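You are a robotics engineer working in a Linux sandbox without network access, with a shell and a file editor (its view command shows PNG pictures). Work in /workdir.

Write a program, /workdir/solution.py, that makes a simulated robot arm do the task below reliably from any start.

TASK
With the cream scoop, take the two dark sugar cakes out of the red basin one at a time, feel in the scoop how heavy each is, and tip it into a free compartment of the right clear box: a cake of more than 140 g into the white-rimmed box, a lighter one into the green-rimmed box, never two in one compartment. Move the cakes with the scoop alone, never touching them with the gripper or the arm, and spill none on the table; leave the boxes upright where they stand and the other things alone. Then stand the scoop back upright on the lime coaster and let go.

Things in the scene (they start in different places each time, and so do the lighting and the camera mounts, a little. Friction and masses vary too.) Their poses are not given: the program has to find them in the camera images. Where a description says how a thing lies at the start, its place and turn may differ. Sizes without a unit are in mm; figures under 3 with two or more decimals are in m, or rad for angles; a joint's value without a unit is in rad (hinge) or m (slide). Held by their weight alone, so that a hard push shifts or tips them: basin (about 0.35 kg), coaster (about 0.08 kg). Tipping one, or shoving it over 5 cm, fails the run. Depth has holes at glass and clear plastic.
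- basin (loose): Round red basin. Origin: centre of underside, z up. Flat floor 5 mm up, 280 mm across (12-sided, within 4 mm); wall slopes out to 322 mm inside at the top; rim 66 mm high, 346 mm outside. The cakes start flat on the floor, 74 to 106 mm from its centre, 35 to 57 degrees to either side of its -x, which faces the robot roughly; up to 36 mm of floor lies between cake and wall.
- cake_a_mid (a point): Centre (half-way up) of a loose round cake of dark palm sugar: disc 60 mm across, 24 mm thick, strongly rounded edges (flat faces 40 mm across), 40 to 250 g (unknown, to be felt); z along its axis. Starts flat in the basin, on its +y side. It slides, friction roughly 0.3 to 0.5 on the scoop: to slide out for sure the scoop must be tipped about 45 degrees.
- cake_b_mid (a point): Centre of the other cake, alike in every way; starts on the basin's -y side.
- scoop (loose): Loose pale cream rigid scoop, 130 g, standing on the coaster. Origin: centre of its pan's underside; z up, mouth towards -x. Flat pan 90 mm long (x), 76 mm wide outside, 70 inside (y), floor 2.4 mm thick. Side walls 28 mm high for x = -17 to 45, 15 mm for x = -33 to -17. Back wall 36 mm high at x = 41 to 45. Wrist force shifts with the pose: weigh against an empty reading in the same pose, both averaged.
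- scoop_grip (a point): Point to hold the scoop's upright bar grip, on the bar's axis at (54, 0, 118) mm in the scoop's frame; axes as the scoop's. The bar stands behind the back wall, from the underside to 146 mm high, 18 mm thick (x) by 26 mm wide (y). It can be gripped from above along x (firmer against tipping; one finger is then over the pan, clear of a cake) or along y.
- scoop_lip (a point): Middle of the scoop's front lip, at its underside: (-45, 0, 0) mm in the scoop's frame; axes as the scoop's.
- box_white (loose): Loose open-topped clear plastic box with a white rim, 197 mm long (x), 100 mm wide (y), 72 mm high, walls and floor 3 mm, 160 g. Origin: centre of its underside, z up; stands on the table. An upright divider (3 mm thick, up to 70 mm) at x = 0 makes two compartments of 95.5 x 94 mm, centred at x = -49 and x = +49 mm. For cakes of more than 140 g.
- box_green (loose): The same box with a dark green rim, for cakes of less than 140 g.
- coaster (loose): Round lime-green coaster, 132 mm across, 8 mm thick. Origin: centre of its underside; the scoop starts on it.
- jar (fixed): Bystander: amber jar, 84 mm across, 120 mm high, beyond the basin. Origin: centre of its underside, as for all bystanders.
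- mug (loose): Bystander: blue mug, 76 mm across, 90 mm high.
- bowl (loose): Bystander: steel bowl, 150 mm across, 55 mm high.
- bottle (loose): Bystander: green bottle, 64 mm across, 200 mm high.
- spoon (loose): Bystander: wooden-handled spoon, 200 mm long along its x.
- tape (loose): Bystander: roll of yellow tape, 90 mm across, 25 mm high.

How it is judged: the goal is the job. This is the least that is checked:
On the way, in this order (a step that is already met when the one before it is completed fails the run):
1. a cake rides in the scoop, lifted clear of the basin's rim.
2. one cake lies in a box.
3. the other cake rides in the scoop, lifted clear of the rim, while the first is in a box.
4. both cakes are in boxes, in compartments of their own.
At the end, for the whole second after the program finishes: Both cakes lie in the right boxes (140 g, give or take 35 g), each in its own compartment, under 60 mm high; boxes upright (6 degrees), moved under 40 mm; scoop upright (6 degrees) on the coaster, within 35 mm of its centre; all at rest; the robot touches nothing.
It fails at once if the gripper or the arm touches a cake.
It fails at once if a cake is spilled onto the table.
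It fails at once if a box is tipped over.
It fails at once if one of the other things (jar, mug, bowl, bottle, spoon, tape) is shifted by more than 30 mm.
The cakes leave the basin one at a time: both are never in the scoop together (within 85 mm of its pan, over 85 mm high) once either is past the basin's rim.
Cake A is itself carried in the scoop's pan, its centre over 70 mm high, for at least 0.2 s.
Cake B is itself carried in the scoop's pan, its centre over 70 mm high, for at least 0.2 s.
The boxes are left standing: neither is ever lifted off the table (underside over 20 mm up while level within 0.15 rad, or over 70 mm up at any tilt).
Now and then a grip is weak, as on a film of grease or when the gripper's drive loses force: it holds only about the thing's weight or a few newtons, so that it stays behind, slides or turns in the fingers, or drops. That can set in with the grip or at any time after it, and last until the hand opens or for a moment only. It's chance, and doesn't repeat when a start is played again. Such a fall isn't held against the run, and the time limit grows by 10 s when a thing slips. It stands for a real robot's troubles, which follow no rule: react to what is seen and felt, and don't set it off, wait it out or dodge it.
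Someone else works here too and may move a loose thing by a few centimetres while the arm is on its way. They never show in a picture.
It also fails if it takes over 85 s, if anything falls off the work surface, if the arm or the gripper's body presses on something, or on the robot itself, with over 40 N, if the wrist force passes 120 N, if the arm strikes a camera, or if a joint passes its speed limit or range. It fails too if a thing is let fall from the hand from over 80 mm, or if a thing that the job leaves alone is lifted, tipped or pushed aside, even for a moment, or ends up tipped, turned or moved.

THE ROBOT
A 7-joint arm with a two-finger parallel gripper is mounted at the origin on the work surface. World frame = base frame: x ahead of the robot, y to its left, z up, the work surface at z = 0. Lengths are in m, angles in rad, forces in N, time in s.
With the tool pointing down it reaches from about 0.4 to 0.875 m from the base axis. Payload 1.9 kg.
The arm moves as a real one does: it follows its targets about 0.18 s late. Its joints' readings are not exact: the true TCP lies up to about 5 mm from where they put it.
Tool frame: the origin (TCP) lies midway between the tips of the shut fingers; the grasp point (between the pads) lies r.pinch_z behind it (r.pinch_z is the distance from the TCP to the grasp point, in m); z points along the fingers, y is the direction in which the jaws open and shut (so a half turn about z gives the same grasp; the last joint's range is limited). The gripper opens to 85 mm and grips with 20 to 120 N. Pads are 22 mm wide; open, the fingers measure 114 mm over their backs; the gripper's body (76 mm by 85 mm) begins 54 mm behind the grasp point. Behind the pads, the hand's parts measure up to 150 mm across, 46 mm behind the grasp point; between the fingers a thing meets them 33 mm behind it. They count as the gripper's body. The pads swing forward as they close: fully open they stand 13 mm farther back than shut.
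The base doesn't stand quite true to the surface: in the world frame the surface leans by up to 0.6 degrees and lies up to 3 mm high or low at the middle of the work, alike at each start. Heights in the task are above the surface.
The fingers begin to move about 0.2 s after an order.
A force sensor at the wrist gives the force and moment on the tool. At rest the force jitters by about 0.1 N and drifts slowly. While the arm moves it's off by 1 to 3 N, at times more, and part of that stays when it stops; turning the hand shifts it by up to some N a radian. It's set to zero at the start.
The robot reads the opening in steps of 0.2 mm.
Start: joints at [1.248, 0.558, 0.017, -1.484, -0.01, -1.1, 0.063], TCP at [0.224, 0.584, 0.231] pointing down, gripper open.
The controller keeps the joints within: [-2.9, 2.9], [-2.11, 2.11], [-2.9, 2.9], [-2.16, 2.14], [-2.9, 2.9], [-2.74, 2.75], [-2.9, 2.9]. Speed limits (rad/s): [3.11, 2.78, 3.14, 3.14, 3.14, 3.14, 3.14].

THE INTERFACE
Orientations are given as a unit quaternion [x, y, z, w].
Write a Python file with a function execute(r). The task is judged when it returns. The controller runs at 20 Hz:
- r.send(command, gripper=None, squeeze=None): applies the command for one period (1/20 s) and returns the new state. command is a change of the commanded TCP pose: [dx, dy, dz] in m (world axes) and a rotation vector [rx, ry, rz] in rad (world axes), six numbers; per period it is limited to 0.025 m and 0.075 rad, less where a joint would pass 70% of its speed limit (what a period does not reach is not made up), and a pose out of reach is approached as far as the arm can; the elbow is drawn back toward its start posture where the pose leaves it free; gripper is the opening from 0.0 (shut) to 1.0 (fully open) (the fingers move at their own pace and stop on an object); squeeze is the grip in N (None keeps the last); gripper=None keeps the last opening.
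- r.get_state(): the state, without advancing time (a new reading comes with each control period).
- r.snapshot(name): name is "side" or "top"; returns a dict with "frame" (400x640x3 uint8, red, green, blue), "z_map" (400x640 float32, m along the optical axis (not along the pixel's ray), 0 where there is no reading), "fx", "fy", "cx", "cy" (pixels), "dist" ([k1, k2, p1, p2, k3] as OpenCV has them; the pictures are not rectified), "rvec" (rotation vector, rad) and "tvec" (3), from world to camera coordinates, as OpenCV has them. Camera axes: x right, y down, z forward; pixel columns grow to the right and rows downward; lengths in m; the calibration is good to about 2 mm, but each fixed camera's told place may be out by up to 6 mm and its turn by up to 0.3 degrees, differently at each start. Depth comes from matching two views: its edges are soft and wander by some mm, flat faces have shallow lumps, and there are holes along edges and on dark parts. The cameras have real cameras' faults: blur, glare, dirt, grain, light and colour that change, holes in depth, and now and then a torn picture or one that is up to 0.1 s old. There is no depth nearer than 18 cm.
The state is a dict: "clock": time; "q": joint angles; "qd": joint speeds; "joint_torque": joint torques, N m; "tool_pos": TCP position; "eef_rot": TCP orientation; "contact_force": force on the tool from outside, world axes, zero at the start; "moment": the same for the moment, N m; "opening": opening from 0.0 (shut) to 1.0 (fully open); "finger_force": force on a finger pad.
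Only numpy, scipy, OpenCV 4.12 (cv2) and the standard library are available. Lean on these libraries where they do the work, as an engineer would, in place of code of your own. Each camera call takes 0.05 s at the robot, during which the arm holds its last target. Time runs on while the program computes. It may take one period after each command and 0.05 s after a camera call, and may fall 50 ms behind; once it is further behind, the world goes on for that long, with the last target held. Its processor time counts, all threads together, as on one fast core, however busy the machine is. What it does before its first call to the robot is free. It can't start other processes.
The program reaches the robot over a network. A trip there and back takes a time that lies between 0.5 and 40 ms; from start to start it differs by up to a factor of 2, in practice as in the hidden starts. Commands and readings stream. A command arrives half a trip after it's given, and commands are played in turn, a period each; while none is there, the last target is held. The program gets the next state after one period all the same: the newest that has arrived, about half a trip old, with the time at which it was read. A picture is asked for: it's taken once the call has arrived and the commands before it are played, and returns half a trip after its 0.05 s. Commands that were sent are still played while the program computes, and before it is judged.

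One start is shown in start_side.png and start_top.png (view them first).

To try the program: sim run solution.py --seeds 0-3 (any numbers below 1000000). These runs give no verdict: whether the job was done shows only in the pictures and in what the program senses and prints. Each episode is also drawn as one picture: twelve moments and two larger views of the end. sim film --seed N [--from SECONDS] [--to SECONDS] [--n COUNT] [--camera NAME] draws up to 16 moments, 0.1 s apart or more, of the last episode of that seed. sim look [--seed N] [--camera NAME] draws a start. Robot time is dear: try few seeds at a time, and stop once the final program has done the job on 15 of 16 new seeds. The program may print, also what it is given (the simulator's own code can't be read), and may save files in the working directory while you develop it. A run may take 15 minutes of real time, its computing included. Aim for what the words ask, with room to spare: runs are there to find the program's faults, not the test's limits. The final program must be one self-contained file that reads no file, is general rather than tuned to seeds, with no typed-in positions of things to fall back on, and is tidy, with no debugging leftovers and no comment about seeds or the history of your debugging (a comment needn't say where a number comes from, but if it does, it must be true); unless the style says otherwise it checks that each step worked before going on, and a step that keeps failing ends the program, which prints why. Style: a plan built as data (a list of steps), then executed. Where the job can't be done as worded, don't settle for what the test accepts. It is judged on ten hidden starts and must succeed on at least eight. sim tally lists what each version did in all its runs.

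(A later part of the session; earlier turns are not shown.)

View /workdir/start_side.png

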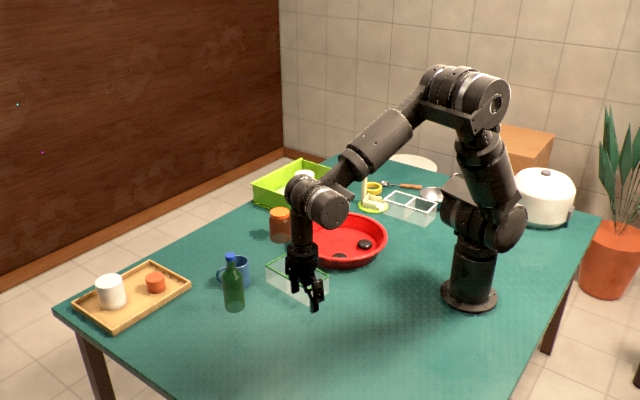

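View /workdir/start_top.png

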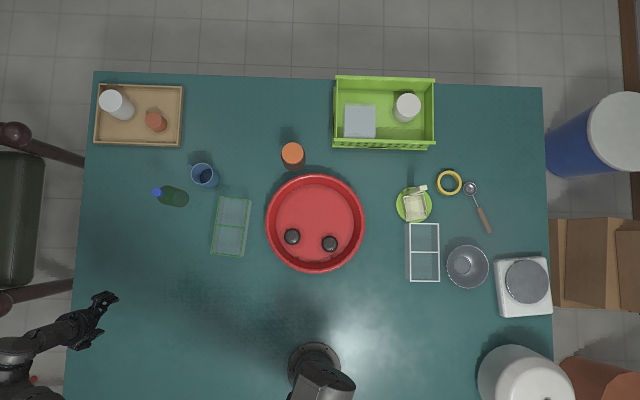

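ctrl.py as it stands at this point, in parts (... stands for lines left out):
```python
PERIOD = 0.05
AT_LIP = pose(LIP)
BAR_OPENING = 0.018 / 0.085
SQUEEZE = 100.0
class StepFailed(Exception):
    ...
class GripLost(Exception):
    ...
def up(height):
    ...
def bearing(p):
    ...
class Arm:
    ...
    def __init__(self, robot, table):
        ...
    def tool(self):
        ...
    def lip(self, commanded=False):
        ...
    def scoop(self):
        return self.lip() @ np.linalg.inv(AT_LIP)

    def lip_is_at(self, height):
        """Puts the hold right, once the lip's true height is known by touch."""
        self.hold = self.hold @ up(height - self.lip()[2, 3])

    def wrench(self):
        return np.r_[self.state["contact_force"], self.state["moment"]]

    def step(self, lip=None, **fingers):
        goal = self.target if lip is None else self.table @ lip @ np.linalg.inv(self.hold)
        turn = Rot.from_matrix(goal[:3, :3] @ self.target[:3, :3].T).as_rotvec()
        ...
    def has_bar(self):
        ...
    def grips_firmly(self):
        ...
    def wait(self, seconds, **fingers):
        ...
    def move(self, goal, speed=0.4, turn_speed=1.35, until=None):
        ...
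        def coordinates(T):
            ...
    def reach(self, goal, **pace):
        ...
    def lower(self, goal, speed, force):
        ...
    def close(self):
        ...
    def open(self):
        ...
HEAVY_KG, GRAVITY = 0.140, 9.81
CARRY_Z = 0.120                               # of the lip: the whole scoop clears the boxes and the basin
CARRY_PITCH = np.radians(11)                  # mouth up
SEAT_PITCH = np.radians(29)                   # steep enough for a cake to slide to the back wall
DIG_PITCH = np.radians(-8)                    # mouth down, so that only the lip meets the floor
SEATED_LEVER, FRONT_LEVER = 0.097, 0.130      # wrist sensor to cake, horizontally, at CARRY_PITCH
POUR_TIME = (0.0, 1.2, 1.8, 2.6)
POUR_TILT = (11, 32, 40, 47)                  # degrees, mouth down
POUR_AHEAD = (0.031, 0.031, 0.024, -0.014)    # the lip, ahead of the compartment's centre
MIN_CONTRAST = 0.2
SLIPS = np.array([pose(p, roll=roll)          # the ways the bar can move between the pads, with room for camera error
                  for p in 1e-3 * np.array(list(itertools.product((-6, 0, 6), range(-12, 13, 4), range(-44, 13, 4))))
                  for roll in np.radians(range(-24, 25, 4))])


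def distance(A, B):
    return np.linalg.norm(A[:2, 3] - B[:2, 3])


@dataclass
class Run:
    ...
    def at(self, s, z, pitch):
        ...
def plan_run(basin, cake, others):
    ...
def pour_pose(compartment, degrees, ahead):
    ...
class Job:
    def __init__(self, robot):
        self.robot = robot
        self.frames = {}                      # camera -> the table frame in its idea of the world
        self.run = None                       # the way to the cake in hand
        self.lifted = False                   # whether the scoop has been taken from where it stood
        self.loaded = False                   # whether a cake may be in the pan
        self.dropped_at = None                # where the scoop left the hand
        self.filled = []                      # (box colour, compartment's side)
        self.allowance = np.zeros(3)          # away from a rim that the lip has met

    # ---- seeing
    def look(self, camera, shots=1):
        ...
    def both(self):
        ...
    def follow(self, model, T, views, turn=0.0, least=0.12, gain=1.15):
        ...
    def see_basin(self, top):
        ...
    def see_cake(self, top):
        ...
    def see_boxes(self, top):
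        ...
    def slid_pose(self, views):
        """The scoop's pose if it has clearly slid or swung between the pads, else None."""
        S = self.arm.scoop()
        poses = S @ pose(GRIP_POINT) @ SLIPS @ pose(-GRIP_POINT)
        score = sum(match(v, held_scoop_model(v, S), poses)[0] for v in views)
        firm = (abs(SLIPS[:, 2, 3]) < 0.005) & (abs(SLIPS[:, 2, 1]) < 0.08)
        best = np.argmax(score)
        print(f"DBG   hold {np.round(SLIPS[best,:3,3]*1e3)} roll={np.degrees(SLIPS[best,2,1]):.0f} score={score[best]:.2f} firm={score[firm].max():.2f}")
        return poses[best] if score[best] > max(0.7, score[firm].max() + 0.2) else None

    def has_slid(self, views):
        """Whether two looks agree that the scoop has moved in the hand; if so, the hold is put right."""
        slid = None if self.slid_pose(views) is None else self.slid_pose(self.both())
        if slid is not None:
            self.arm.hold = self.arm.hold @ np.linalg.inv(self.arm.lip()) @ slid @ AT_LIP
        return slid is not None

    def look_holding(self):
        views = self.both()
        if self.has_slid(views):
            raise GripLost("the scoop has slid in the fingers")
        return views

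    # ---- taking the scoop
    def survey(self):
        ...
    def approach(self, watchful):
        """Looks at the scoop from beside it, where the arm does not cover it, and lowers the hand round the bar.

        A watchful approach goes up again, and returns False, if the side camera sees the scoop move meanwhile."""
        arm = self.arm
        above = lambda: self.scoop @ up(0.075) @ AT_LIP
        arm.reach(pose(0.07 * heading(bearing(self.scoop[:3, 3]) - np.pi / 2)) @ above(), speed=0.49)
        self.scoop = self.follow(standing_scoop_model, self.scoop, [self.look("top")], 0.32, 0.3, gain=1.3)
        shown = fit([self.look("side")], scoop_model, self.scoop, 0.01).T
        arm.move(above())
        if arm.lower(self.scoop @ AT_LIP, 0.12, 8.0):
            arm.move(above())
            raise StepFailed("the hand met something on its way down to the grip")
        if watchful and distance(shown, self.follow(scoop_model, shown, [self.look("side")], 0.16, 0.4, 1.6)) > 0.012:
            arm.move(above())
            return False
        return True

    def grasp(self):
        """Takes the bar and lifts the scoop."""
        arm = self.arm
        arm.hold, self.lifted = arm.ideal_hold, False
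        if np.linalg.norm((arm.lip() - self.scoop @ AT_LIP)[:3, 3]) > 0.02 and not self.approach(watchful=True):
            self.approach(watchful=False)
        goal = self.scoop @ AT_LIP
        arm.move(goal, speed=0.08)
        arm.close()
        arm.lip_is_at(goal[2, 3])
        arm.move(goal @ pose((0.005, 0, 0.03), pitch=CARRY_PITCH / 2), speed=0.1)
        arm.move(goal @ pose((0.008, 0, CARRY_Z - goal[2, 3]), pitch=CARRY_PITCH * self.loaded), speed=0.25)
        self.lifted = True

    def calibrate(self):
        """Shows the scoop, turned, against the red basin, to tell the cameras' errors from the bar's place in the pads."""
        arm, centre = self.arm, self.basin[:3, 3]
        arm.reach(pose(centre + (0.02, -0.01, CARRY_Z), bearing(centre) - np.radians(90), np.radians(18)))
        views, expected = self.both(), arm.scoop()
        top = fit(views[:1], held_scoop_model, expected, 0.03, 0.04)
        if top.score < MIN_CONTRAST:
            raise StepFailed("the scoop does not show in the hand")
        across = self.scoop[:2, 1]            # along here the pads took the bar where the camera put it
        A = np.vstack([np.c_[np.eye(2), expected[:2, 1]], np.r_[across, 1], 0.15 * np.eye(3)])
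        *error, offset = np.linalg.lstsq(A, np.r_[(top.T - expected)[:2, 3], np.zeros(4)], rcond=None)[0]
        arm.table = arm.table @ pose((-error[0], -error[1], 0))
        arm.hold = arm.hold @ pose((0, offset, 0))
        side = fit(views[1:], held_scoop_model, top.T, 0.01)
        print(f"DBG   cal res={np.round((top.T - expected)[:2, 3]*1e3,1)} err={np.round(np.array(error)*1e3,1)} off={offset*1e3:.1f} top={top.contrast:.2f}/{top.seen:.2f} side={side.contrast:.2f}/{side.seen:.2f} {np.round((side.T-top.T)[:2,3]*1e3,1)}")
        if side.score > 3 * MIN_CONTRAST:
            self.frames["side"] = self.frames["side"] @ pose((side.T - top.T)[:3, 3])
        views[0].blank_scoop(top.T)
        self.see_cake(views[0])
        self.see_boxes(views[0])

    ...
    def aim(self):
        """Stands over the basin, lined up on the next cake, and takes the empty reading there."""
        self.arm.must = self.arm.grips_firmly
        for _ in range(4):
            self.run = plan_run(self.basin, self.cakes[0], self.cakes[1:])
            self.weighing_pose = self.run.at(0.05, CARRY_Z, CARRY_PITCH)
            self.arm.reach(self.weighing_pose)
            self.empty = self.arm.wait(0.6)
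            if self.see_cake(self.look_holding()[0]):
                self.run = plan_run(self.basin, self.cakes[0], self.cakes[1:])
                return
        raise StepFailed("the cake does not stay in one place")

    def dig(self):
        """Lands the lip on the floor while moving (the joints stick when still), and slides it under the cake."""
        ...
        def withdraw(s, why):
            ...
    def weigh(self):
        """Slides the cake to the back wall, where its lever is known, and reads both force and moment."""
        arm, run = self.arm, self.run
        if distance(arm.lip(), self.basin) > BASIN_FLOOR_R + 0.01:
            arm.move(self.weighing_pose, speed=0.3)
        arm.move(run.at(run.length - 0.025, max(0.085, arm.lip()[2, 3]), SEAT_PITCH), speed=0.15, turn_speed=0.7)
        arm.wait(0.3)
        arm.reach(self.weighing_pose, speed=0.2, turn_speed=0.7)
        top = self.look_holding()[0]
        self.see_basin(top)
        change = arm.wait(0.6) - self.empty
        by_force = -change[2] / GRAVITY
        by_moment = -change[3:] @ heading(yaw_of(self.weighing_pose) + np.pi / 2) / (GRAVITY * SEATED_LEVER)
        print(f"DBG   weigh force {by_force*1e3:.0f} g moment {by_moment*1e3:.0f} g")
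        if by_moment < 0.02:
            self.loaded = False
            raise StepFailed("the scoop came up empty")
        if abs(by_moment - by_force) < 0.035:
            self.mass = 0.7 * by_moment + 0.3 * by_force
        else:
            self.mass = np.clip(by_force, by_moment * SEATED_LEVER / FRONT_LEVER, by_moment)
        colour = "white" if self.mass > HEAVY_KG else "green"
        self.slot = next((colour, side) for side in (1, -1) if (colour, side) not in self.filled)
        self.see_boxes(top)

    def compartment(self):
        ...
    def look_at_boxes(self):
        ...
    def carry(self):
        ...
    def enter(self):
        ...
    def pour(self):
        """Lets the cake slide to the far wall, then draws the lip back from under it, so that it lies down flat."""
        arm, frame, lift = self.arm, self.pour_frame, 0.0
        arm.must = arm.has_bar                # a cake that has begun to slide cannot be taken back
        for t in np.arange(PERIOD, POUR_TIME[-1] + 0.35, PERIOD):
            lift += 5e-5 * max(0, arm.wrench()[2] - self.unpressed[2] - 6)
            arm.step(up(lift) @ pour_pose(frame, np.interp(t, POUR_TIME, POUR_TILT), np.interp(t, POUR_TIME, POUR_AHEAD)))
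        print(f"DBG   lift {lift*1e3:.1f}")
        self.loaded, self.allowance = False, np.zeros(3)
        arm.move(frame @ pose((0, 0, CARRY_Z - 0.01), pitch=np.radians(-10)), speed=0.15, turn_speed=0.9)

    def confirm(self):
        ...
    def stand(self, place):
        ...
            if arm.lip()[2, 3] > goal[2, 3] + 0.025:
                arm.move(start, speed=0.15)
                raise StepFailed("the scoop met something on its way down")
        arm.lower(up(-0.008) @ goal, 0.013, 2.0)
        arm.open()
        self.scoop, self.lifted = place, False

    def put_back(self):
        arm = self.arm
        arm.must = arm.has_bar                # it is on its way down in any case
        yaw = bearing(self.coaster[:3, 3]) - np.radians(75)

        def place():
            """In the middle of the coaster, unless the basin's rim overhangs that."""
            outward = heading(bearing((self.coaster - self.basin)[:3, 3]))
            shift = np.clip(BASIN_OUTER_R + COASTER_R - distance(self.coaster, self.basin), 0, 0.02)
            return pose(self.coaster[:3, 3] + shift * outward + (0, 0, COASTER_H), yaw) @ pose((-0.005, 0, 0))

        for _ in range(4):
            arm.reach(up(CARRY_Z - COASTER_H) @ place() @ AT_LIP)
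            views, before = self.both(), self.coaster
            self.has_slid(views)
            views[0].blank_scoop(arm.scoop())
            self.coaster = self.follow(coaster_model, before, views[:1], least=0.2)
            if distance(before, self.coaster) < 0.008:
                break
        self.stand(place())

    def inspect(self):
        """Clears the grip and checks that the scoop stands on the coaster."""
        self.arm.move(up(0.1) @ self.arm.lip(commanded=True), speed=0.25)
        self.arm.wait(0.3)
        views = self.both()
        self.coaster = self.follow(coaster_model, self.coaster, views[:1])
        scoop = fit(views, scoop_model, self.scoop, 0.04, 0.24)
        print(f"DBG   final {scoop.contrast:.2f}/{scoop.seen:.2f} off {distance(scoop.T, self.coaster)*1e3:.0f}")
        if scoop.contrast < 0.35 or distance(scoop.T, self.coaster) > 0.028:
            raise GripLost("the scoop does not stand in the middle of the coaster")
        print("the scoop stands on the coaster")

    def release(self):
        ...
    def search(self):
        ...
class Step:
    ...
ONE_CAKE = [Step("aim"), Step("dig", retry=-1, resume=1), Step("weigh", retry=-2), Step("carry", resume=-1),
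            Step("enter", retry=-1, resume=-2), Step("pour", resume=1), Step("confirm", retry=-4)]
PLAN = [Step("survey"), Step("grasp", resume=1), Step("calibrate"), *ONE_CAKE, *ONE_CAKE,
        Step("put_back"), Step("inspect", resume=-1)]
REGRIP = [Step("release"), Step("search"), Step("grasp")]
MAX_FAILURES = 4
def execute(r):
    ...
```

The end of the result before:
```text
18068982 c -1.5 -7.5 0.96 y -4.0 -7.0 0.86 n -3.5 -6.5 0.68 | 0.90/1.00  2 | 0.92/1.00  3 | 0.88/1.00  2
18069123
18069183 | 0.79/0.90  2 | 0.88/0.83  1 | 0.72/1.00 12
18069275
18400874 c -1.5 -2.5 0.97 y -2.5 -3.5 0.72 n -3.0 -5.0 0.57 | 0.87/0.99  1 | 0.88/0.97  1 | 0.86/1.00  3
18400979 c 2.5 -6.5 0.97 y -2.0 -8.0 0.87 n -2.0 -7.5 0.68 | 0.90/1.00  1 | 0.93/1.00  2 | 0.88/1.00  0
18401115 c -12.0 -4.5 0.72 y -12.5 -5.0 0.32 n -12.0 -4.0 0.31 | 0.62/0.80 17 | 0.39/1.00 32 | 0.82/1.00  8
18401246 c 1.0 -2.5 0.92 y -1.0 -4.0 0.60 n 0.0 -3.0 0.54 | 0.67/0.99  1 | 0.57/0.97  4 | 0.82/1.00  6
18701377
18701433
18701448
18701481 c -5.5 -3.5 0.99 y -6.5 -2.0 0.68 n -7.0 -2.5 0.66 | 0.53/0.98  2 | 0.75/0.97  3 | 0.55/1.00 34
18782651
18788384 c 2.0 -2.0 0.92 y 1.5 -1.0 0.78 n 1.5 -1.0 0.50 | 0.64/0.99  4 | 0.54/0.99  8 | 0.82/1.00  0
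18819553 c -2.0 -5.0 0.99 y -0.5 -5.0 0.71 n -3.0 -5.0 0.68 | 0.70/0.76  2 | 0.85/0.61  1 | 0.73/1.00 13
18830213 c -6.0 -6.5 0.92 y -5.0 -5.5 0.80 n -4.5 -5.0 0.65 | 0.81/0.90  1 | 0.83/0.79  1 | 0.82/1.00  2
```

```bash
cd /workdir; python - <<'E'
c=open('ctrl.py').read()
def rep(s,a,b):
    assert s.count(a)==1,a
    return s.replace(a,b)
c=rep(c,'''    def wrench(self):''','''    def scoop_is_at(self, T):
        """Puts the hold right, once the scoop has been seen at pose T."""
        self.hold = self.hold @ np.linalg.inv(self.lip()) @ T @ AT_LIP

    def wrench(self):''')
c=rep(c,"self.arm.hold = self.arm.hold @ np.linalg.inv(self.arm.lip()) @ slid @ AT_LIP","self.arm.scoop_is_at(slid)")
c=rep(c,'''        across = self.scoop[:2, 1]''','''        if distance(top.T, expected) > 0.022:
            arm.scoop_is_at(top.T)
            raise GripLost("the scoop sits askew in the fingers")
        across = self.scoop[:2, 1]''')
c=rep(c,'''        self.arm.must = self.arm.grips_firmly
        for _ in range(4):''','''        arm = self.arm
        arm.must = arm.grips_firmly
        for _ in range(4):''')
c=rep(c,'''            self.arm.reach(self.weighing_pose)
            self.empty = self.arm.wait(0.6)
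            if self.see_cake(self.look_holding()[0]):
''','''            arm.reach(self.weighing_pose)
            self.empty = arm.wait(0.6)
            top = self.look_holding()[0]
            shown = fit([top], held_scoop_model, arm.scoop(), 0.01)
            print(f"DBG   shown {np.round((shown.T - arm.scoop())[:2, 3]*1e3,1)} {shown.contrast:.2f}/{shown.seen:.2f}")
            if shown.score > 0.6:
                arm.table = arm.table @ pose((arm.scoop() - shown.T)[:3, 3])
            if self.see_cake(top):
''')
c=rep(c,'''        scoop = fit(views, scoop_model, self.scoop, 0.04, 0.24)
''','''        scoop = fit(views, scoop_model, self.follow(scoop_model, self.scoop, views, 0.24, gain=1.6), 0.005, 0.08)
''')
c=rep(c,"scoop.contrast < 0.35 or","scoop.contrast < 0.3 or")
open('ctrl.py','w').write(c)
E
cat percept.py ctrl.py wrap.py > dev.py; sim run dev.py --seeds 12,15,16,17 > out.txt 2>&1; grep -v follow out.txt | cut -c1-170
```

```text
seed 12: ran (62.75 s, 1.66 s of it while the program computed)
  peaks (forces smoothed over 0.04 s; joint_speed as a share of its limit): {'wrist_N': 16.57, 'joint_speed': 0.64}
  printed:
    data/r19280335
    0.0 survey
    {'basin': ([0.529, 0.033], 0, 0.79), 'coaster': ([0.591, -0.31], 0, 0.62), 'scoop': ([0.582, -0.312], 4, 0.75), 'green box': ([0.424, -0.353], -4, 0.66), 'white box':
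    0.8 grasp
    8.1 calibrate
      cal res=[-6.5  2. ] err=[-4.   2.1] off=-2.5 top=0.98/1.00 side=0.88/1.00 [4.5 0. ]
    10.3 aim
      hold [-6.  0.  4.] roll=0 score=1.10 firm=1.10
      shown [2. 5.] 1.00/0.23
    12.2 dig
      floor 3.9 at 40
    17.9 weigh
      hold [-6.  0.  4.] roll=0 score=1.11 firm=1.11
      weigh force 81 g moment 84 g
    20.8 carry
      hold [ 0. -8. -4.] roll=4 score=0.90 firm=0.90
      aim error [-1.  1.  0.] 0.79 [-0.39  0.57 -0.42 -1.67  0.35 -0.91  0.68]
    23.5 enter
    25.5 pour
      lift 0.0
    29.5 confirm
      cake in box 0.89/1.00 at [-12.   1.  15.]
    a cake of 83 g lies in the green-rimmed box
    31.4 aim
      hold [0. 0. 4.] roll=0 score=1.89 firm=1.89
      shown [1.5 1.5] 0.99/1.00
    35.1 dig
      floor 4.5 at 38
      blocked 3
    40.8 weigh
      hold [0. 0. 4.] roll=0 score=1.82 firm=1.82
      weigh force 218 g moment 205 g
    43.7 carry
      hold [0. 4. 0.] roll=0 score=1.36 firm=1.36
      aim error [ 0.5 -3.   0. ] 0.86 [ 1.03  0.69 -0.6  -1.56  0.4  -0.96  1.92]
    47.6 enter
    49.6 pour
      lift 0.1
    53.6 confirm
      cake in box 0.89/1.00 at [-13.   4.  15.]
    a cake of 209 g lies in the white-rimmed box
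    55.2 put_back
      hold [ 0.  0. -4.] roll=0 score=1.12 firm=1.12
    60.1 inspect
      final 0.53/0.98 off 4
    the scoop stands on the coaster
seed 15: ran (62.43 s, 1.65 s of it while the program computed)
  peaks (forces smoothed over 0.04 s; joint_speed as a share of its limit): {'wrist_N': 18.38, 'joint_speed': 0.66}
  printed:
    data/r19280305
    0.0 survey
    {'basin': ([0.542, 0.068], 0, 0.76), 'coaster': ([0.575, -0.31], 0, 0.58), 'scoop': ([0.565, -0.318], -3, 0.47), 'green box': ([0.412, -0.372], 6, 0.67), 'white box':
    0.8 grasp
    8.1 calibrate
      cal res=[0.5 1. ] err=[1.5 1. ] off=-1.0 top=0.95/1.00 side=0.52/1.00 [ 2.5 -7. ]
    10.2 aim
      hold [-6.  4.  4.] roll=-4 score=0.85 firm=0.85
      shown [-1.5  5.5] 0.98/0.17
    12.1 dig
      floor 3.3 at 42
    17.8 weigh
      hold [-6.  0.  4.] roll=0 score=0.85 firm=0.85
      weigh force 239 g moment 227 g
    20.8 carry
      hold [6. 0. 0.] roll=4 score=1.07 firm=1.07
      aim error [-2.  -8.5  0. ] 0.87 [ 1.12  0.53 -0.4  -1.72  0.2  -0.88  2.13]
    23.3 enter
    25.3 pour
      lift 4.4
    29.3 confirm
      cake in box 0.67/1.00 at [-10.   2.  15.]
    a cake of 231 g lies in the white-rimmed box
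    30.9 aim
      hold [-6.  4.  4.] roll=0 score=1.59 firm=1.59
      shown [-7.  -2.5] 0.99/0.92
    34.6 dig
      floor 4.3 at 38
    40.3 weigh
      hold [0. 4. 4.] roll=0 score=1.58 firm=1.58
      weigh force 50 g moment 55 g
    43.2 carry
      hold [-6. -4. -4.] roll=4 score=0.95 firm=0.95
      aim error [ 4.5 -5.   0. ] 0.79 [-0.37  0.6  -0.51 -1.62  0.42 -0.97  0.43]
    46.9 enter
    48.9 pour
      lift 0.0
    52.9 confirm
      cake in box 0.68/1.00 at [-8. -8. 15.]
    a cake of 53 g lies in the green-rimmed box
    54.8 put_back
      hold [-6. 12.  8.] roll=-4 score=0.91 firm=0.89
    59.8 inspect
      final 0.51/0.95 off 13
    the scoop stands on the coaster
seed 16: ran (63.12 s, 1.7 s of it while the program computed)
  peaks (forces smoothed over 0.04 s; joint_speed as a share of its limit): {'wrist_N': 17.88, 'joint_speed': 0.47}
  printed:
    data/r19280187
    0.0 survey
    {'basin': ([0.488, 0.04], 0, 0.74), 'coaster': ([0.58, -0.308], 0, 0.59), 'scoop': ([0.567, -0.305], 5, 0.71), 'green box': ([0.435, 0.368], -3, 0.7), 'white box': ([
    0.8 grasp
    8.0 calibrate
      cal res=[-5.5 -3. ] err=[-7.3 -2.9] off=2.0 top=0.99/1.00 side=0.91/1.00 [2.  1.5]
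    10.2 aim
      hold [-6.  0.  4.] roll=0 score=0.95 firm=0.95
      shown [-3.5  4.5] 0.97/0.07
    12.3 dig
      floor 5.9 at 22
    17.9 weigh
      hold [-6.  0.  4.] roll=0 score=0.95 firm=0.95
      weigh force 179 g moment 191 g
    20.8 carry
      hold [ 0. -8. -4.] roll=8 score=0.92 firm=0.92
      aim error [-2. -4.  0.] 0.62 [-0.37  0.53 -0.42 -1.69  0.33 -0.94  0.52]
    23.5 enter
    25.5 pour
      lift 0.2
    29.5 confirm
      cake in box 0.85/1.00 at [-11.   3.  15.]
    a cake of 188 g lies in the white-rimmed box
    31.4 aim
      hold [-6. -4.  0.] roll=0 score=1.76 firm=1.76
      shown [-2. -3.] 0.94/0.99
    35.1 dig
      floor 4.3 at 38
    40.7 weigh
      hold [0. 0. 4.] roll=0 score=1.69 firm=1.69
      weigh force 186 g moment 178 g
    43.6 carry
      hold [-6. -4. -4.] roll=4 score=0.66 firm=0.66
      aim error [ 5.  -0.5  0. ] 0.56 [-0.36  0.51 -0.61 -1.78  0.45 -0.92  0.27]
    47.3 enter
    49.4 pour
      lift 0.0
    53.4 confirm
      cake in box 0.90/1.00 at [-13.  -2.  15.]
    a cake of 180 g lies in the white-rimmed box
    55.3 put_back
      hold [-6. -8.  0.] roll=4 score=1.44 firm=1.44
    60.5 inspect
      final 0.65/0.94 off 7
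    the scoop stands on the coaster
seed 17: ran (62.44 s, 1.69 s of it while the program computed)
  peaks (forces smoothed over 0.04 s; joint_speed as a share of its limit): {'wrist_N': 19.0, 'joint_speed': 0.6}
  printed:
    data/r19280271
    0.0 survey
    {'basin': ([0.571, -0.006], 0, 0.8), 'coaster': ([0.595, -0.265], 0, 0.63), 'scoop': ([0.577, -0.265], -1, 0.93), 'green box': ([0.426, -0.315], 5, 0.6), 'white box':
    0.8 grasp
    7.9 calibrate
      cal res=[-14.   1.] err=[-12.5   1.2] off=-1.2 top=0.99/1.00 side=0.90/1.00 [ 3. -2.]
    10.0 aim
      hold [-6.  0.  4.] roll=0 score=1.34 firm=1.34
      shown [0.5 3. ] 0.96/0.47
    12.0 dig
      floor 4.3 at 38
    17.6 weigh
      hold [-6.  0.  4.] roll=0 score=1.40 firm=1.40
      weigh force 96 g moment 102 g
    20.6 carry
      hold [  0. -12.  -8.] roll=4 score=1.35 firm=1.18
      aim error [-0.5  5.5  0. ] 0.86 [-0.33  0.52 -0.4  -1.72  0.32 -0.9   0.62]
    23.1 enter
    25.1 pour
      lift 0.0
    29.1 confirm
      cake in box 0.80/1.00 at [-8. -7. 15.]
    a cake of 100 g lies in the green-rimmed box
    30.9 aim
      hold [0. 0. 0.] roll=-4 score=1.72 firm=1.72
      shown [ 4.5 -6. ] 0.89/0.88
    34.6 dig
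      floor 4.4 at 38
    40.2 weigh
      hold [0. 4. 0.] roll=0 score=1.87 firm=1.87
      weigh force 234 g moment 223 g
    43.2 carry
      hold [ 0. -8. -4.] roll=0 score=1.03 firm=1.03
      aim error [3.  8.5 0. ] 0.77 [ 1.25  0.64 -0.66 -1.67  0.41 -0.93  2.16]
    47.2 enter
    49.2 pour
      lift 3.8
    53.2 confirm
      cake in box 0.87/1.00 at [-12.  -3.  15.]
    a cake of 226 g lies in the white-rimmed box
    54.9 put_back
      hold [ -6. -12.  -4.] roll=4 score=1.46 firm=1.46
    59.8 inspect
      final 0.76/0.93 off 14
    the scoop stands on the coaster
seed 12 drawn, picture: /workdir/pics/film_61_12.png
seed 15 drawn, picture: /workdir/pics/film_61_15.png
seed 16 drawn, picture: /workdir/pics/film_61_16.png
seed 17 drawn, picture: /workdir/pics/film_61_17.png
4 run
```

View /workdir/pics/film_61_15.png

```bash
cd /workdir; grep -E "^seed|follow|^    [0-9]" out.txt | sed -n 1,75p | cut -c1-100; cat inj.py injA.py injB.py injC.py
```

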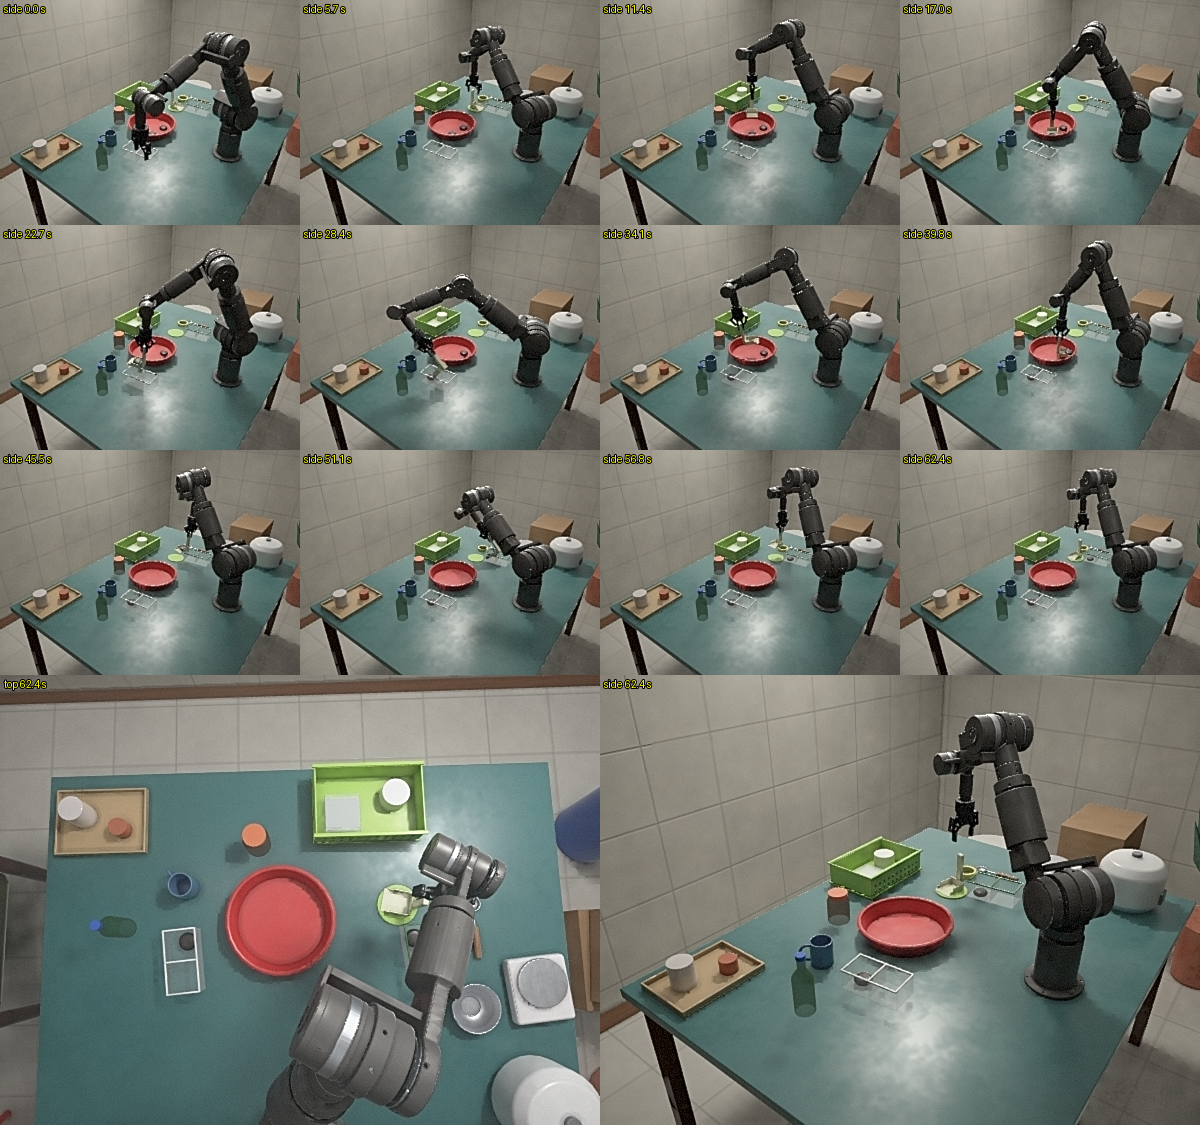

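```text
seed 12: ran (62.75 s, 1.66 s of it while the program computed)
    0.0 survey
    0.8 grasp
      follow pale d=0.0 dyaw=0.0 c=0.70 seen=1.00 stay=0.70/1.00
      follow cream d=0.0 dyaw=0.5 c=0.69 seen=1.00 stay=0.69/1.00
    8.1 calibrate
      follow red d=0.5 dyaw=0.0 c=0.79 seen=0.88 stay=0.79/0.88
      follow dark d=0.0 dyaw=0.0 c=0.87 seen=1.00 stay=0.87/1.00
      follow green d=0.0 dyaw=0.0 c=0.65 seen=1.00 stay=0.65/1.00
      follow white d=0.5 dyaw=0.0 c=0.70 seen=1.00 stay=0.70/1.00
    10.3 aim
      follow red d=0.0 dyaw=0.0 c=0.77 seen=0.62 stay=0.77/0.62
      follow dark d=0.0 dyaw=0.0 c=0.88 seen=1.00 stay=0.88/1.00
    12.2 dig
      follow red d=0.7 dyaw=0.0 c=0.76 seen=0.75 stay=0.77/0.73
      follow dark d=38.5 dyaw=0.0 c=0.23 seen=0.19 stay=0.00/0.00
    17.9 weigh
      follow red d=6.0 dyaw=0.0 c=0.74 seen=0.62 stay=0.57/0.62
      follow green d=0.0 dyaw=0.0 c=0.65 seen=1.00 stay=0.65/1.00
      follow white d=0.0 dyaw=0.0 c=0.79 seen=1.00 stay=0.79/1.00
    20.8 carry
      follow green d=2.5 dyaw=-0.5 c=0.66 seen=0.44 stay=0.68/0.37
    23.5 enter
    25.5 pour
    29.5 confirm
      follow green d=1.6 dyaw=0.0 c=0.66 seen=1.00 stay=0.62/1.00
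      follow white d=0.0 dyaw=0.0 c=0.79 seen=1.00 stay=0.79/1.00
      follow red d=0.7 dyaw=0.0 c=0.77 seen=0.85 stay=0.77/0.85
    31.4 aim
      follow red d=0.7 dyaw=0.0 c=0.77 seen=0.60 stay=0.76/0.60
      follow dark d=1.1 dyaw=0.0 c=0.89 seen=1.00 stay=0.88/1.00
    35.1 dig
      follow red d=1.0 dyaw=0.0 c=0.76 seen=0.58 stay=0.75/0.56
      follow dark d=0.7 dyaw=0.0 c=0.89 seen=1.00 stay=0.89/1.00
    40.8 weigh
      follow red d=6.9 dyaw=0.0 c=0.78 seen=0.73 stay=0.48/0.73
      follow green d=1.6 dyaw=0.0 c=0.66 seen=1.00 stay=0.61/1.00
      follow white d=1.1 dyaw=0.9 c=0.79 seen=0.50 stay=0.79/0.47
    43.7 carry
      follow white d=1.1 dyaw=-0.5 c=0.79 seen=0.50 stay=0.78/0.50
    47.6 enter
    49.6 pour
    53.6 confirm
      follow green d=1.6 dyaw=0.0 c=0.66 seen=1.00 stay=0.62/1.00
      follow white d=10.0 dyaw=-0.5 c=0.75 seen=1.00 stay=-0.09/1.00
      follow red d=1.6 dyaw=0.0 c=0.75 seen=0.90 stay=0.77/0.85
    55.2 put_back
      follow lime d=2.7 dyaw=0.0 c=0.72 seen=0.58 stay=0.70/0.56
    60.1 inspect
      follow lime d=2.1 dyaw=0.0 c=0.62 seen=0.96 stay=0.59/0.96
      follow cream d=1.5 dyaw=0.5 c=0.53 seen=0.98 stay=0.53/0.98
seed 15: ran (62.43 s, 1.65 s of it while the program computed)
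    0.0 survey
    0.8 grasp
      follow pale d=0.0 dyaw=-0.5 c=0.44 seen=1.00 stay=0.44/1.00
      follow cream d=7.8 dyaw=9.3 c=0.44 seen=1.00 stay=0.42/1.00
    8.1 calibrate
      follow red d=1.1 dyaw=0.0 c=0.76 seen=0.79 stay=0.75/0.79
      follow dark d=0.0 dyaw=0.0 c=0.81 seen=1.00 stay=0.81/1.00
      follow green d=0.0 dyaw=0.0 c=0.67 seen=1.00 stay=0.67/1.00
      follow white d=0.0 dyaw=0.5 c=0.85 seen=1.00 stay=0.85/1.00
    10.2 aim
      follow red d=0.7 dyaw=0.0 c=0.75 seen=0.60 stay=0.75/0.60
      follow dark d=2.0 dyaw=0.0 c=0.77 seen=1.00 stay=0.75/1.00
    12.1 dig
      follow red d=1.4 dyaw=0.0 c=0.75 seen=0.73 stay=0.75/0.71
      follow dark d=72.6 dyaw=0.0 c=0.26 seen=0.56 stay=0.00/0.00
    17.8 weigh
      follow red d=4.6 dyaw=0.0 c=0.76 seen=0.58 stay=0.67/0.58
      follow green d=0.0 dyaw=0.0 c=0.67 seen=1.00 stay=0.67/1.00
      follow white d=0.5 dyaw=0.5 c=0.73 seen=1.00 stay=0.73/1.00
    20.8 carry
      follow white d=1.0 dyaw=-0.5 c=0.76 seen=0.47 stay=0.76/0.40
    23.3 enter
    25.3 pour

# development-only fault injection
_EV=[]
def _hook(name,fn,nth=1):
    orig=getattr(Job,name); c=[0]
    def f(self):
        c[0]+=1
        if c[0]==nth: fn(self)
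        return orig(self)
    setattr(Job,name,f)
def _later(job,delay,kind,dur=.5): _EV.append([job.robot.get_state()['clock']+delay,kind,dur])
_send=_R.send; _weak=[False]
def _s(s,c,**k):
    t=s.r.get_state()['clock']
    if k.get('gripper')==1.0: _weak[0]=False
    for e in list(_EV):
        if t>=e[0]:
            if e[1]=='weak': _weak[0]=True; _EV.remove(e)
            elif t<e[0]+e[2]: k['gripper']=e[1]
            else: k.setdefault('gripper',0.0); _EV.remove(e)
    st=dict(_send(s,c,**k))
    if _weak[0]: st['finger_force']=4.4
    if any(t>=e[0] for e in _EV) or (t-getattr(s,'last',-9)<.35): st['finger_force']=98.;st['opening']=.2
    if any(t>=e[0] for e in _EV): s.last=t
    return st
_R.send=_s
def _sh(T,x,y,a=0): return pose(T[:3,3]+(x,y,0),yaw_of(T)+a)
def _a(j): j.scoop=_sh(j.scoop,.02,-.025,.1); j.coaster=_sh(j.coaster,-.03,.025)
def _b_(j): j.basin=_sh(j.basin,.03,.02); j.cakes=[_sh(c,.03,.02) for c in j.cakes]
def _c(j): j.boxes={k:_sh(T,.035,-.02,.1) for k,T in j.boxes.items()}
_hook('grasp',_a);_hook('aim',_b_);_hook('carry',_c);_hook('carry',lambda j:_later(j,1.0,'weak'),2)
_hook('grasp',lambda j:_later(j,5.7,.25,1.0)); _hook('aim',lambda j:_later(j,1.7,.25,.5),2)
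_hook('weigh',lambda j:_later(j,1.9,.25,.5))
```

```bash
cd /workdir; python - <<'E'
p=open('percept.py').read(); c=open('ctrl.py').read()
def rep(s,a,b):
    assert s.count(a)==1,a
    return s.replace(a,b)
c=rep(c,'''SLIPS = np.array([pose(p, roll=roll)          # the ways the bar can move between the pads, with room for camera error
                  for p in 1e-3 * np.array(list(itertools.product((-6, 0, 6), range(-12, 13, 4), range(-44, 13, 4))))
                  for roll in np.radians(range(-24, 25, 4))])
''','''# The ways the bar can slide (z) and swing (roll) between the pads, with room in x and y for the cameras' errors.
SLIPS = np.array([pose(1e-3 * np.array(mm), roll=np.radians(degrees)) for *mm, degrees in itertools.product(
    (-6, 0, 6), range(-15, 16, 5), range(-44, 13, 4), range(-24, 25, 4))])
''')
c=rep(c,"score[firm].max() + 0.2)","score[firm].max() + 0.22)")
c=rep(c,'''        print(f"DBG   weigh force {by_force*1e3:.0f} g moment {by_moment*1e3:.0f} g")
''','''        print(f"the load is {by_force * 1e3:.0f} g by force and {by_moment * 1e3:.0f} g by moment")
''')
c=rep(c,'''        self.allowance = np.zeros(3)          # away from a rim that the lip has met
''','''        self.allowance = np.zeros(3)          # away from a rim that the lip has met
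        self.arm = self.basin = self.coaster = self.scoop = self.boxes = self.cakes = None      # from the survey
        self.weighing_pose = self.empty = self.mass = self.slot = self.pour_frame = self.unpressed = None
''')
c=rep(c,'''"""Shows the scoop, turned, against the red basin, to tell the cameras' errors from the bar's place in the pads."""''','''"""Shows the scoop, turned, over the basin, to tell the cameras' errors from the bar's place in the pads."""''')
c=rep(c,'''            arm.step(up(lift) @ pour_pose(frame, np.interp(t, POUR_TIME, POUR_TILT), np.interp(t, POUR_TIME, POUR_AHEAD)))
''','''            tilt, ahead = np.interp(t, POUR_TIME, POUR_TILT), np.interp(t, POUR_TIME, POUR_AHEAD)
            arm.step(up(lift) @ pour_pose(frame, tilt, ahead))
''')
c=rep(c,'''    def put_back(self):
''','''    def put_back(self):
        """Stands the scoop on the coaster, turned so that the top camera sees it past the arm."""
''')
c=rep(c,'''    def look_holding(self):
''','''    def look_holding(self):
        """Both views, once they have shown that the scoop still sits right in the hand."""
''')
p='''"""Scoops two sugar cakes out of a basin, weighs each at the wrist and tips it into the box for its weight.

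Things are found by fitting outline models to the camera pictures. The job is the list PLAN at the end of the file.
A step that fails names the step to go back to; a weak or lost grip runs the list REGRIP first.
Poses are 4x4 matrices in the table frame: the robot's base frame, levelled on the work surface.
"""
'''+p
open('percept.py','w').write(p); open('ctrl.py','w').write(c)
E
cat > build.sh <<'E'
cat percept.py ctrl.py | grep -v -E 'DBG|TRC' > solution.py
E
sh build.sh; awk 'length>120{print FNR": "length}' solution.py; python -m pyflakes solution.py 2>&1 | head; python -c "import solution"
for n in $(grep -oE "^(def|class) \w+|^    def \w+|^[A-Z_]+ =" solution.py | awk '{print ($2=="=")?$1:$2}'); do [ $(grep -cw $n solution.py) -lt 2 ] && echo unused $n; done
for x in A B; do cat percept.py ctrl.py wrap.py inj.py inj$x.py > dev$x.py; done; sim run devA.py --seeds 14 > outA.txt 2>&1;  sim run devB.py --seeds 18 > outB.txt 2>&1; grep -v -E "follow|hold \[" outA.txt outB.txt -h | cut -c1-150
```

```text
unused execute
seed 14: stopped at 0.18 s: the program stopped with an error, or used up its computing time (0.18 s)
  peaks (forces smoothed over 0.04 s; joint_speed as a share of its limit): {'wrist_N': 0.12, 'joint_speed': 0.0}
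  printed:
    Traceback (most recent call last):
      File "/workdir/devA.py", line 1014, in execute
        try: _inner(w)
             ~~~~~~^^^
      File "/workdir/devA.py", line 976, in execute
        getattr(job, step.action)()
        ~~~~~~~~~~~~~~~~~~~~~~~~~^^
      File "/workdir/devA.py", line 619, in survey
        top, side = self.look("top", 3), self.look("side", 3)
                    ~~~~~~~~~^^^^^^^^^^
      File "/workdir/devA.py", line 997, in _lk
        if hasattr(self,'arm'): _CTX[-1].update(scoop=self.arm.scoop(),boxes=dict(self.boxes),slot=getattr(self,'slot',None),stand=self.scoop,basin=se
                                                      ^^^^^^^^^^^^^^
    AttributeError: 'NoneType' object has no attribute 'scoop'
    data/r19408982
    0.0 survey
1 run
seed 18: stopped at 0.18 s: the program stopped with an error, or used up its computing time (0.18 s)
  peaks (forces smoothed over 0.04 s; joint_speed as a share of its limit): {'wrist_N': 0.12, 'joint_speed': 0.0}
  printed:
    Traceback (most recent call last):
      File "/workdir/devB.py", line 1014, in execute
        try: _inner(w)
             ~~~~~~^^^
      File "/workdir/devB.py", line 976, in execute
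        getattr(job, step.action)()
        ~~~~~~~~~~~~~~~~~~~~~~~~~^^
      File "/workdir/devB.py", line 619, in survey
        top, side = self.look("top", 3), self.look("side", 3)
                    ~~~~~~~~~^^^^^^^^^^
      File "/workdir/devB.py", line 997, in _lk
        if hasattr(self,'arm'): _CTX[-1].update(scoop=self.arm.scoop(),boxes=dict(self.boxes),slot=getattr(self,'slot',None),stand=self.scoop,basin=se
                                                      ^^^^^^^^^^^^^^
    AttributeError: 'NoneType' object has no attribute 'scoop'
    data/r19410431
    0.0 survey
1 run
```

```bash
cd /workdir; sed -i "s/if hasattr(self,'arm'):/if self.arm:/" wrap.py; for x in A B; do cat percept.py ctrl.py wrap.py inj.py inj$x.py > dev$x.py; done; sim run devA.py --seeds 14 > outA.txt 2>&1;  sim run devB.py --seeds 18 > outB.txt 2>&1; grep -v -E "follow|hold \[" outA.txt outB.txt -h | cut -c1-150
```

```text
seed 14: ran (81.35 s, 2.12 s of it while the program computed)
  peaks (forces smoothed over 0.04 s; joint_speed as a share of its limit): {'wrist_N': 28.63, 'joint_speed': 0.68}
  printed:
    data/r19426374
    0.0 survey
    {'basin': ([0.506, -0.028], 0, 0.72), 'coaster': ([0.592, -0.277], 0, 0.57), 'scoop': ([0.573, -0.284], -18, 0.7), 'green box': ([0.492, 0.382], -
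    0.8 grasp
    8.2 calibrate
      cal res=[-7.  6.] err=[-2.4  5.6] off=-4.6 top=0.97/1.00 side=0.73/1.00 [ 7.5 -2.5]
    10.1 aim
      shown [0. 1.] 0.97/0.27
      shown [1. 3.] 0.97/0.49
    13.6 dig
      floor 4.2 at 38
    19.2 weigh
    the load is 80 g by force and 70 g by moment
    22.2 carry
      aim error [ 0.5 -8.5  0. ] 0.88 [ 0.89  0.66 -0.38 -1.46  0.22 -0.99  1.99]
      aim error [ 0.5 -7.5  0. ] 0.91 [ 0.89  0.6  -0.24 -1.54  0.1  -0.96  2.25]
    29.4 enter
    31.4 pour
      lift 0.0
    35.5 confirm
      cake in box 0.83/1.00 at [-11.  -7.  15.]
    a cake of 73 g lies in the green-rimmed box
    37.1 aim
      shown [-2.  -3.5] 0.98/0.99
    40.9 dig
      floor 4.3 at 26
    46.5 weigh
    the load is 215 g by force and 214 g by moment
    49.4 carry
    carry: the grip has gone weak
    50.4 release
    55.6 search
    55.6 grasp
    58.0 weigh
    the load is 212 g by force and 218 g by moment
    61.2 carry
      aim error [0.5 4.5 0. ] 0.88 [-0.25  0.58 -0.57 -1.68  0.45 -0.95  0.55]
    65.0 enter
    67.0 pour
      lift 1.8
    71.0 confirm
      cake in box 0.82/1.00 at [-10.   1.  15.]
    a cake of 217 g lies in the white-rimmed box
    73.0 put_back
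    78.7 inspect
      final 0.53/0.97 off 10
    the scoop stands on the coaster
seed 14 drawn, picture: /workdir/pics/film_64_14.png
1 run
seed 18: ran (39.23 s, 1.18 s of it while the program computed)
  peaks (forces smoothed over 0.04 s; joint_speed as a share of its limit): {'wrist_N': 27.46, 'joint_speed': 0.4}
  printed:
    data/r19521285
    0.0 survey
    {'basin': ([0.563, 0.0], 0, 0.71), 'coaster': ([0.587, -0.316], 0, 0.58), 'scoop': ([0.576, -0.314], -17, 0.84), 'green box': ([0.535, 0.351], 0, 
    0.7 grasp
    8.0 calibrate
      cal res=[-3.5 10. ] err=[6.4 9.3] off=-10.2 top=1.00/1.00 side=0.53/1.00 [-10.5  16. ]
    9.9 aim
    aim: the scoop has slid in the fingers
    12.1 release
    16.1 search
    16.1 grasp
    21.3 aim
      shown [-2.   1.5] 0.97/0.37
    22.7 dig
    dig: the scoop has left the fingers
    23.9 release
    25.6 search
      found 0.00/0.00 [0. 0. 0.] 0
    search: the scoop does not show standing upright
    28.0 search
      found 0.00/0.00 [0. 0. 0.] 0
    search: the scoop does not show standing upright
    31.3 search
      found 0.00/0.00 [0. 0. 0.] 0
    search: the scoop does not show standing upright
    34.6 search
      found 0.00/0.00 [0. 0. 0.] 0
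    search: the scoop does not show standing upright
    giving up, because 'search' keeps failing
seed 18 drawn, picture: /workdir/pics/film_65_18.png
1 run
```

```bash
cd /workdir; grep -E "hold \[" outB.txt; sim film --seed 18 --from 21.5 --to 26 --n 12 | tail -1
```

View /workdir/pics/film_65_18.png

```text
      hold [ -6.   0. -24.] roll=0 score=1.33 firm=0.95
      hold [ -6.   0. -24.] roll=0 score=1.31 firm=0.99
      hold [ 0.  0. -4.] roll=0 score=1.32 firm=1.32
      hold [-6.  0.  8.] roll=0 score=1.31 firm=1.29
picture: /workdir/pics/part_4_18.png
```

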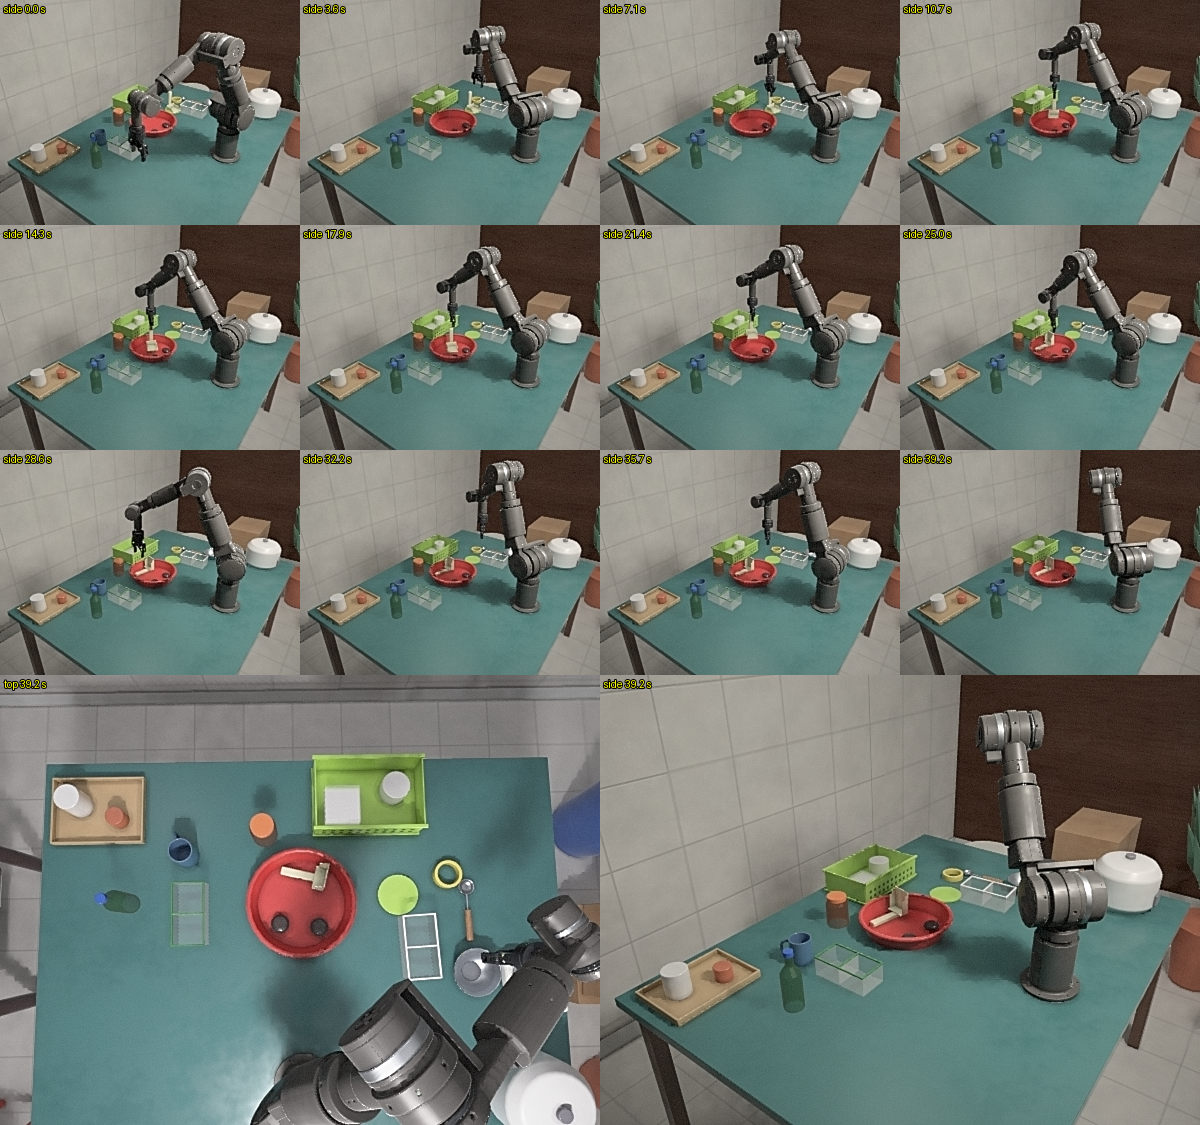

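```bash
cd /workdir; sh build.sh; sim run solution.py --seeds 100-107 > f1.txt 2>&1; cat f1.txt | cut -c1-140
```

```text
seed 100: ran (65.98 s, 0.88 s of it while the program computed)
  peaks (forces smoothed over 0.04 s; joint_speed as a share of its limit): {'wrist_N': 15.62, 'joint_speed': 0.62}
  printed:
    the load is 113 g by force and 125 g by moment
    a cake of 121 g lies in the green-rimmed box
    the load is 160 g by force and 160 g by moment
    a cake of 160 g lies in the white-rimmed box
    the scoop stands on the coaster
seed 101: ran (63.23 s, 0.87 s of it while the program computed)
  peaks (forces smoothed over 0.04 s; joint_speed as a share of its limit): {'wrist_N': 14.97, 'joint_speed': 0.6}
  printed:
    the load is 158 g by force and 143 g by moment
    a cake of 148 g lies in the white-rimmed box
    the load is 90 g by force and 82 g by moment
    a cake of 84 g lies in the green-rimmed box
    the scoop stands on the coaster
seed 102: ran (61.43 s, 0.84 s of it while the program computed)
  peaks (forces smoothed over 0.04 s; joint_speed as a share of its limit): {'wrist_N': 20.48, 'joint_speed': 0.65}
  printed:
    the load is 70 g by force and 60 g by moment
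    a cake of 63 g lies in the green-rimmed box
    the load is 220 g by force and 227 g by moment
    a cake of 225 g lies in the white-rimmed box
    the scoop stands on the coaster
seed 103: ran (61.85 s, 0.87 s of it while the program computed)
  peaks (forces smoothed over 0.04 s; joint_speed as a share of its limit): {'wrist_N': 18.36, 'joint_speed': 0.61}
  printed:
    the load is 100 g by force and 79 g by moment
    a cake of 86 g lies in the green-rimmed box
    the load is 238 g by force and 227 g by moment
    a cake of 230 g lies in the white-rimmed box
    the scoop stands on the coaster
seed 104: ran (75.83 s, 0.85 s of it while the program computed)
  peaks (forces smoothed over 0.04 s; joint_speed as a share of its limit): {'wrist_N': 18.99, 'joint_speed': 0.61}
  printed:
    the load is 109 g by force and 101 g by moment
    carry: the scoop has slid in the fingers
    the load is 111 g by force and 98 g by moment
    a cake of 102 g lies in the green-rimmed box
    the load is 224 g by force and 234 g by moment
    a cake of 231 g lies in the white-rimmed box
    the scoop stands on the coaster
seed 105: ran (61.37 s, 0.78 s of it while the program computed)
  peaks (forces smoothed over 0.04 s; joint_speed as a share of its limit): {'wrist_N': 22.64, 'joint_speed': 0.61}
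  printed:
    the load is 172 g by force and 162 g by moment
    a cake of 165 g lies in the white-rimmed box
    the load is 217 g by force and 212 g by moment
    a cake of 214 g lies in the white-rimmed box
    the scoop stands on the coaster
seed 106: ran (62.04 s, 0.88 s of it while the program computed)
  peaks (forces smoothed over 0.04 s; joint_speed as a share of its limit): {'wrist_N': 17.89, 'joint_speed': 0.46}
  printed:
    the load is 109 g by force and 127 g by moment
    a cake of 121 g lies in the green-rimmed box
    the load is 88 g by force and 73 g by moment
    a cake of 78 g lies in the green-rimmed box
    the scoop stands on the coaster
seed 107: ran (61.72 s, 0.86 s of it while the program computed)
  peaks (forces smoothed over 0.04 s; joint_speed as a share of its limit): {'wrist_N': 11.5, 'joint_speed': 0.68}
  printed:
    the load is 95 g by force and 94 g by moment
    a cake of 95 g lies in the green-rimmed box
    the load is 158 g by force and 130 g by moment
    a cake of 138 g lies in the green-rimmed box
    the scoop stands on the coaster
seed 100 drawn, picture: /workdir/pics/film_73_100.png
seed 101 drawn, picture: /workdir/pics/film_73_101.png
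seed 102 drawn, picture: /workdir/pics/film_73_102.png
seed 103 drawn, picture: /workdir/pics/film_73_103.png
seed 104 drawn, picture: /workdir/pics/film_73_104.png
seed 105 drawn, picture: /workdir/pics/film_73_105.png
seed 106 drawn, picture: /workdir/pics/film_73_106.png
seed 107 drawn, picture: /workdir/pics/film_73_107.png
8 run
```

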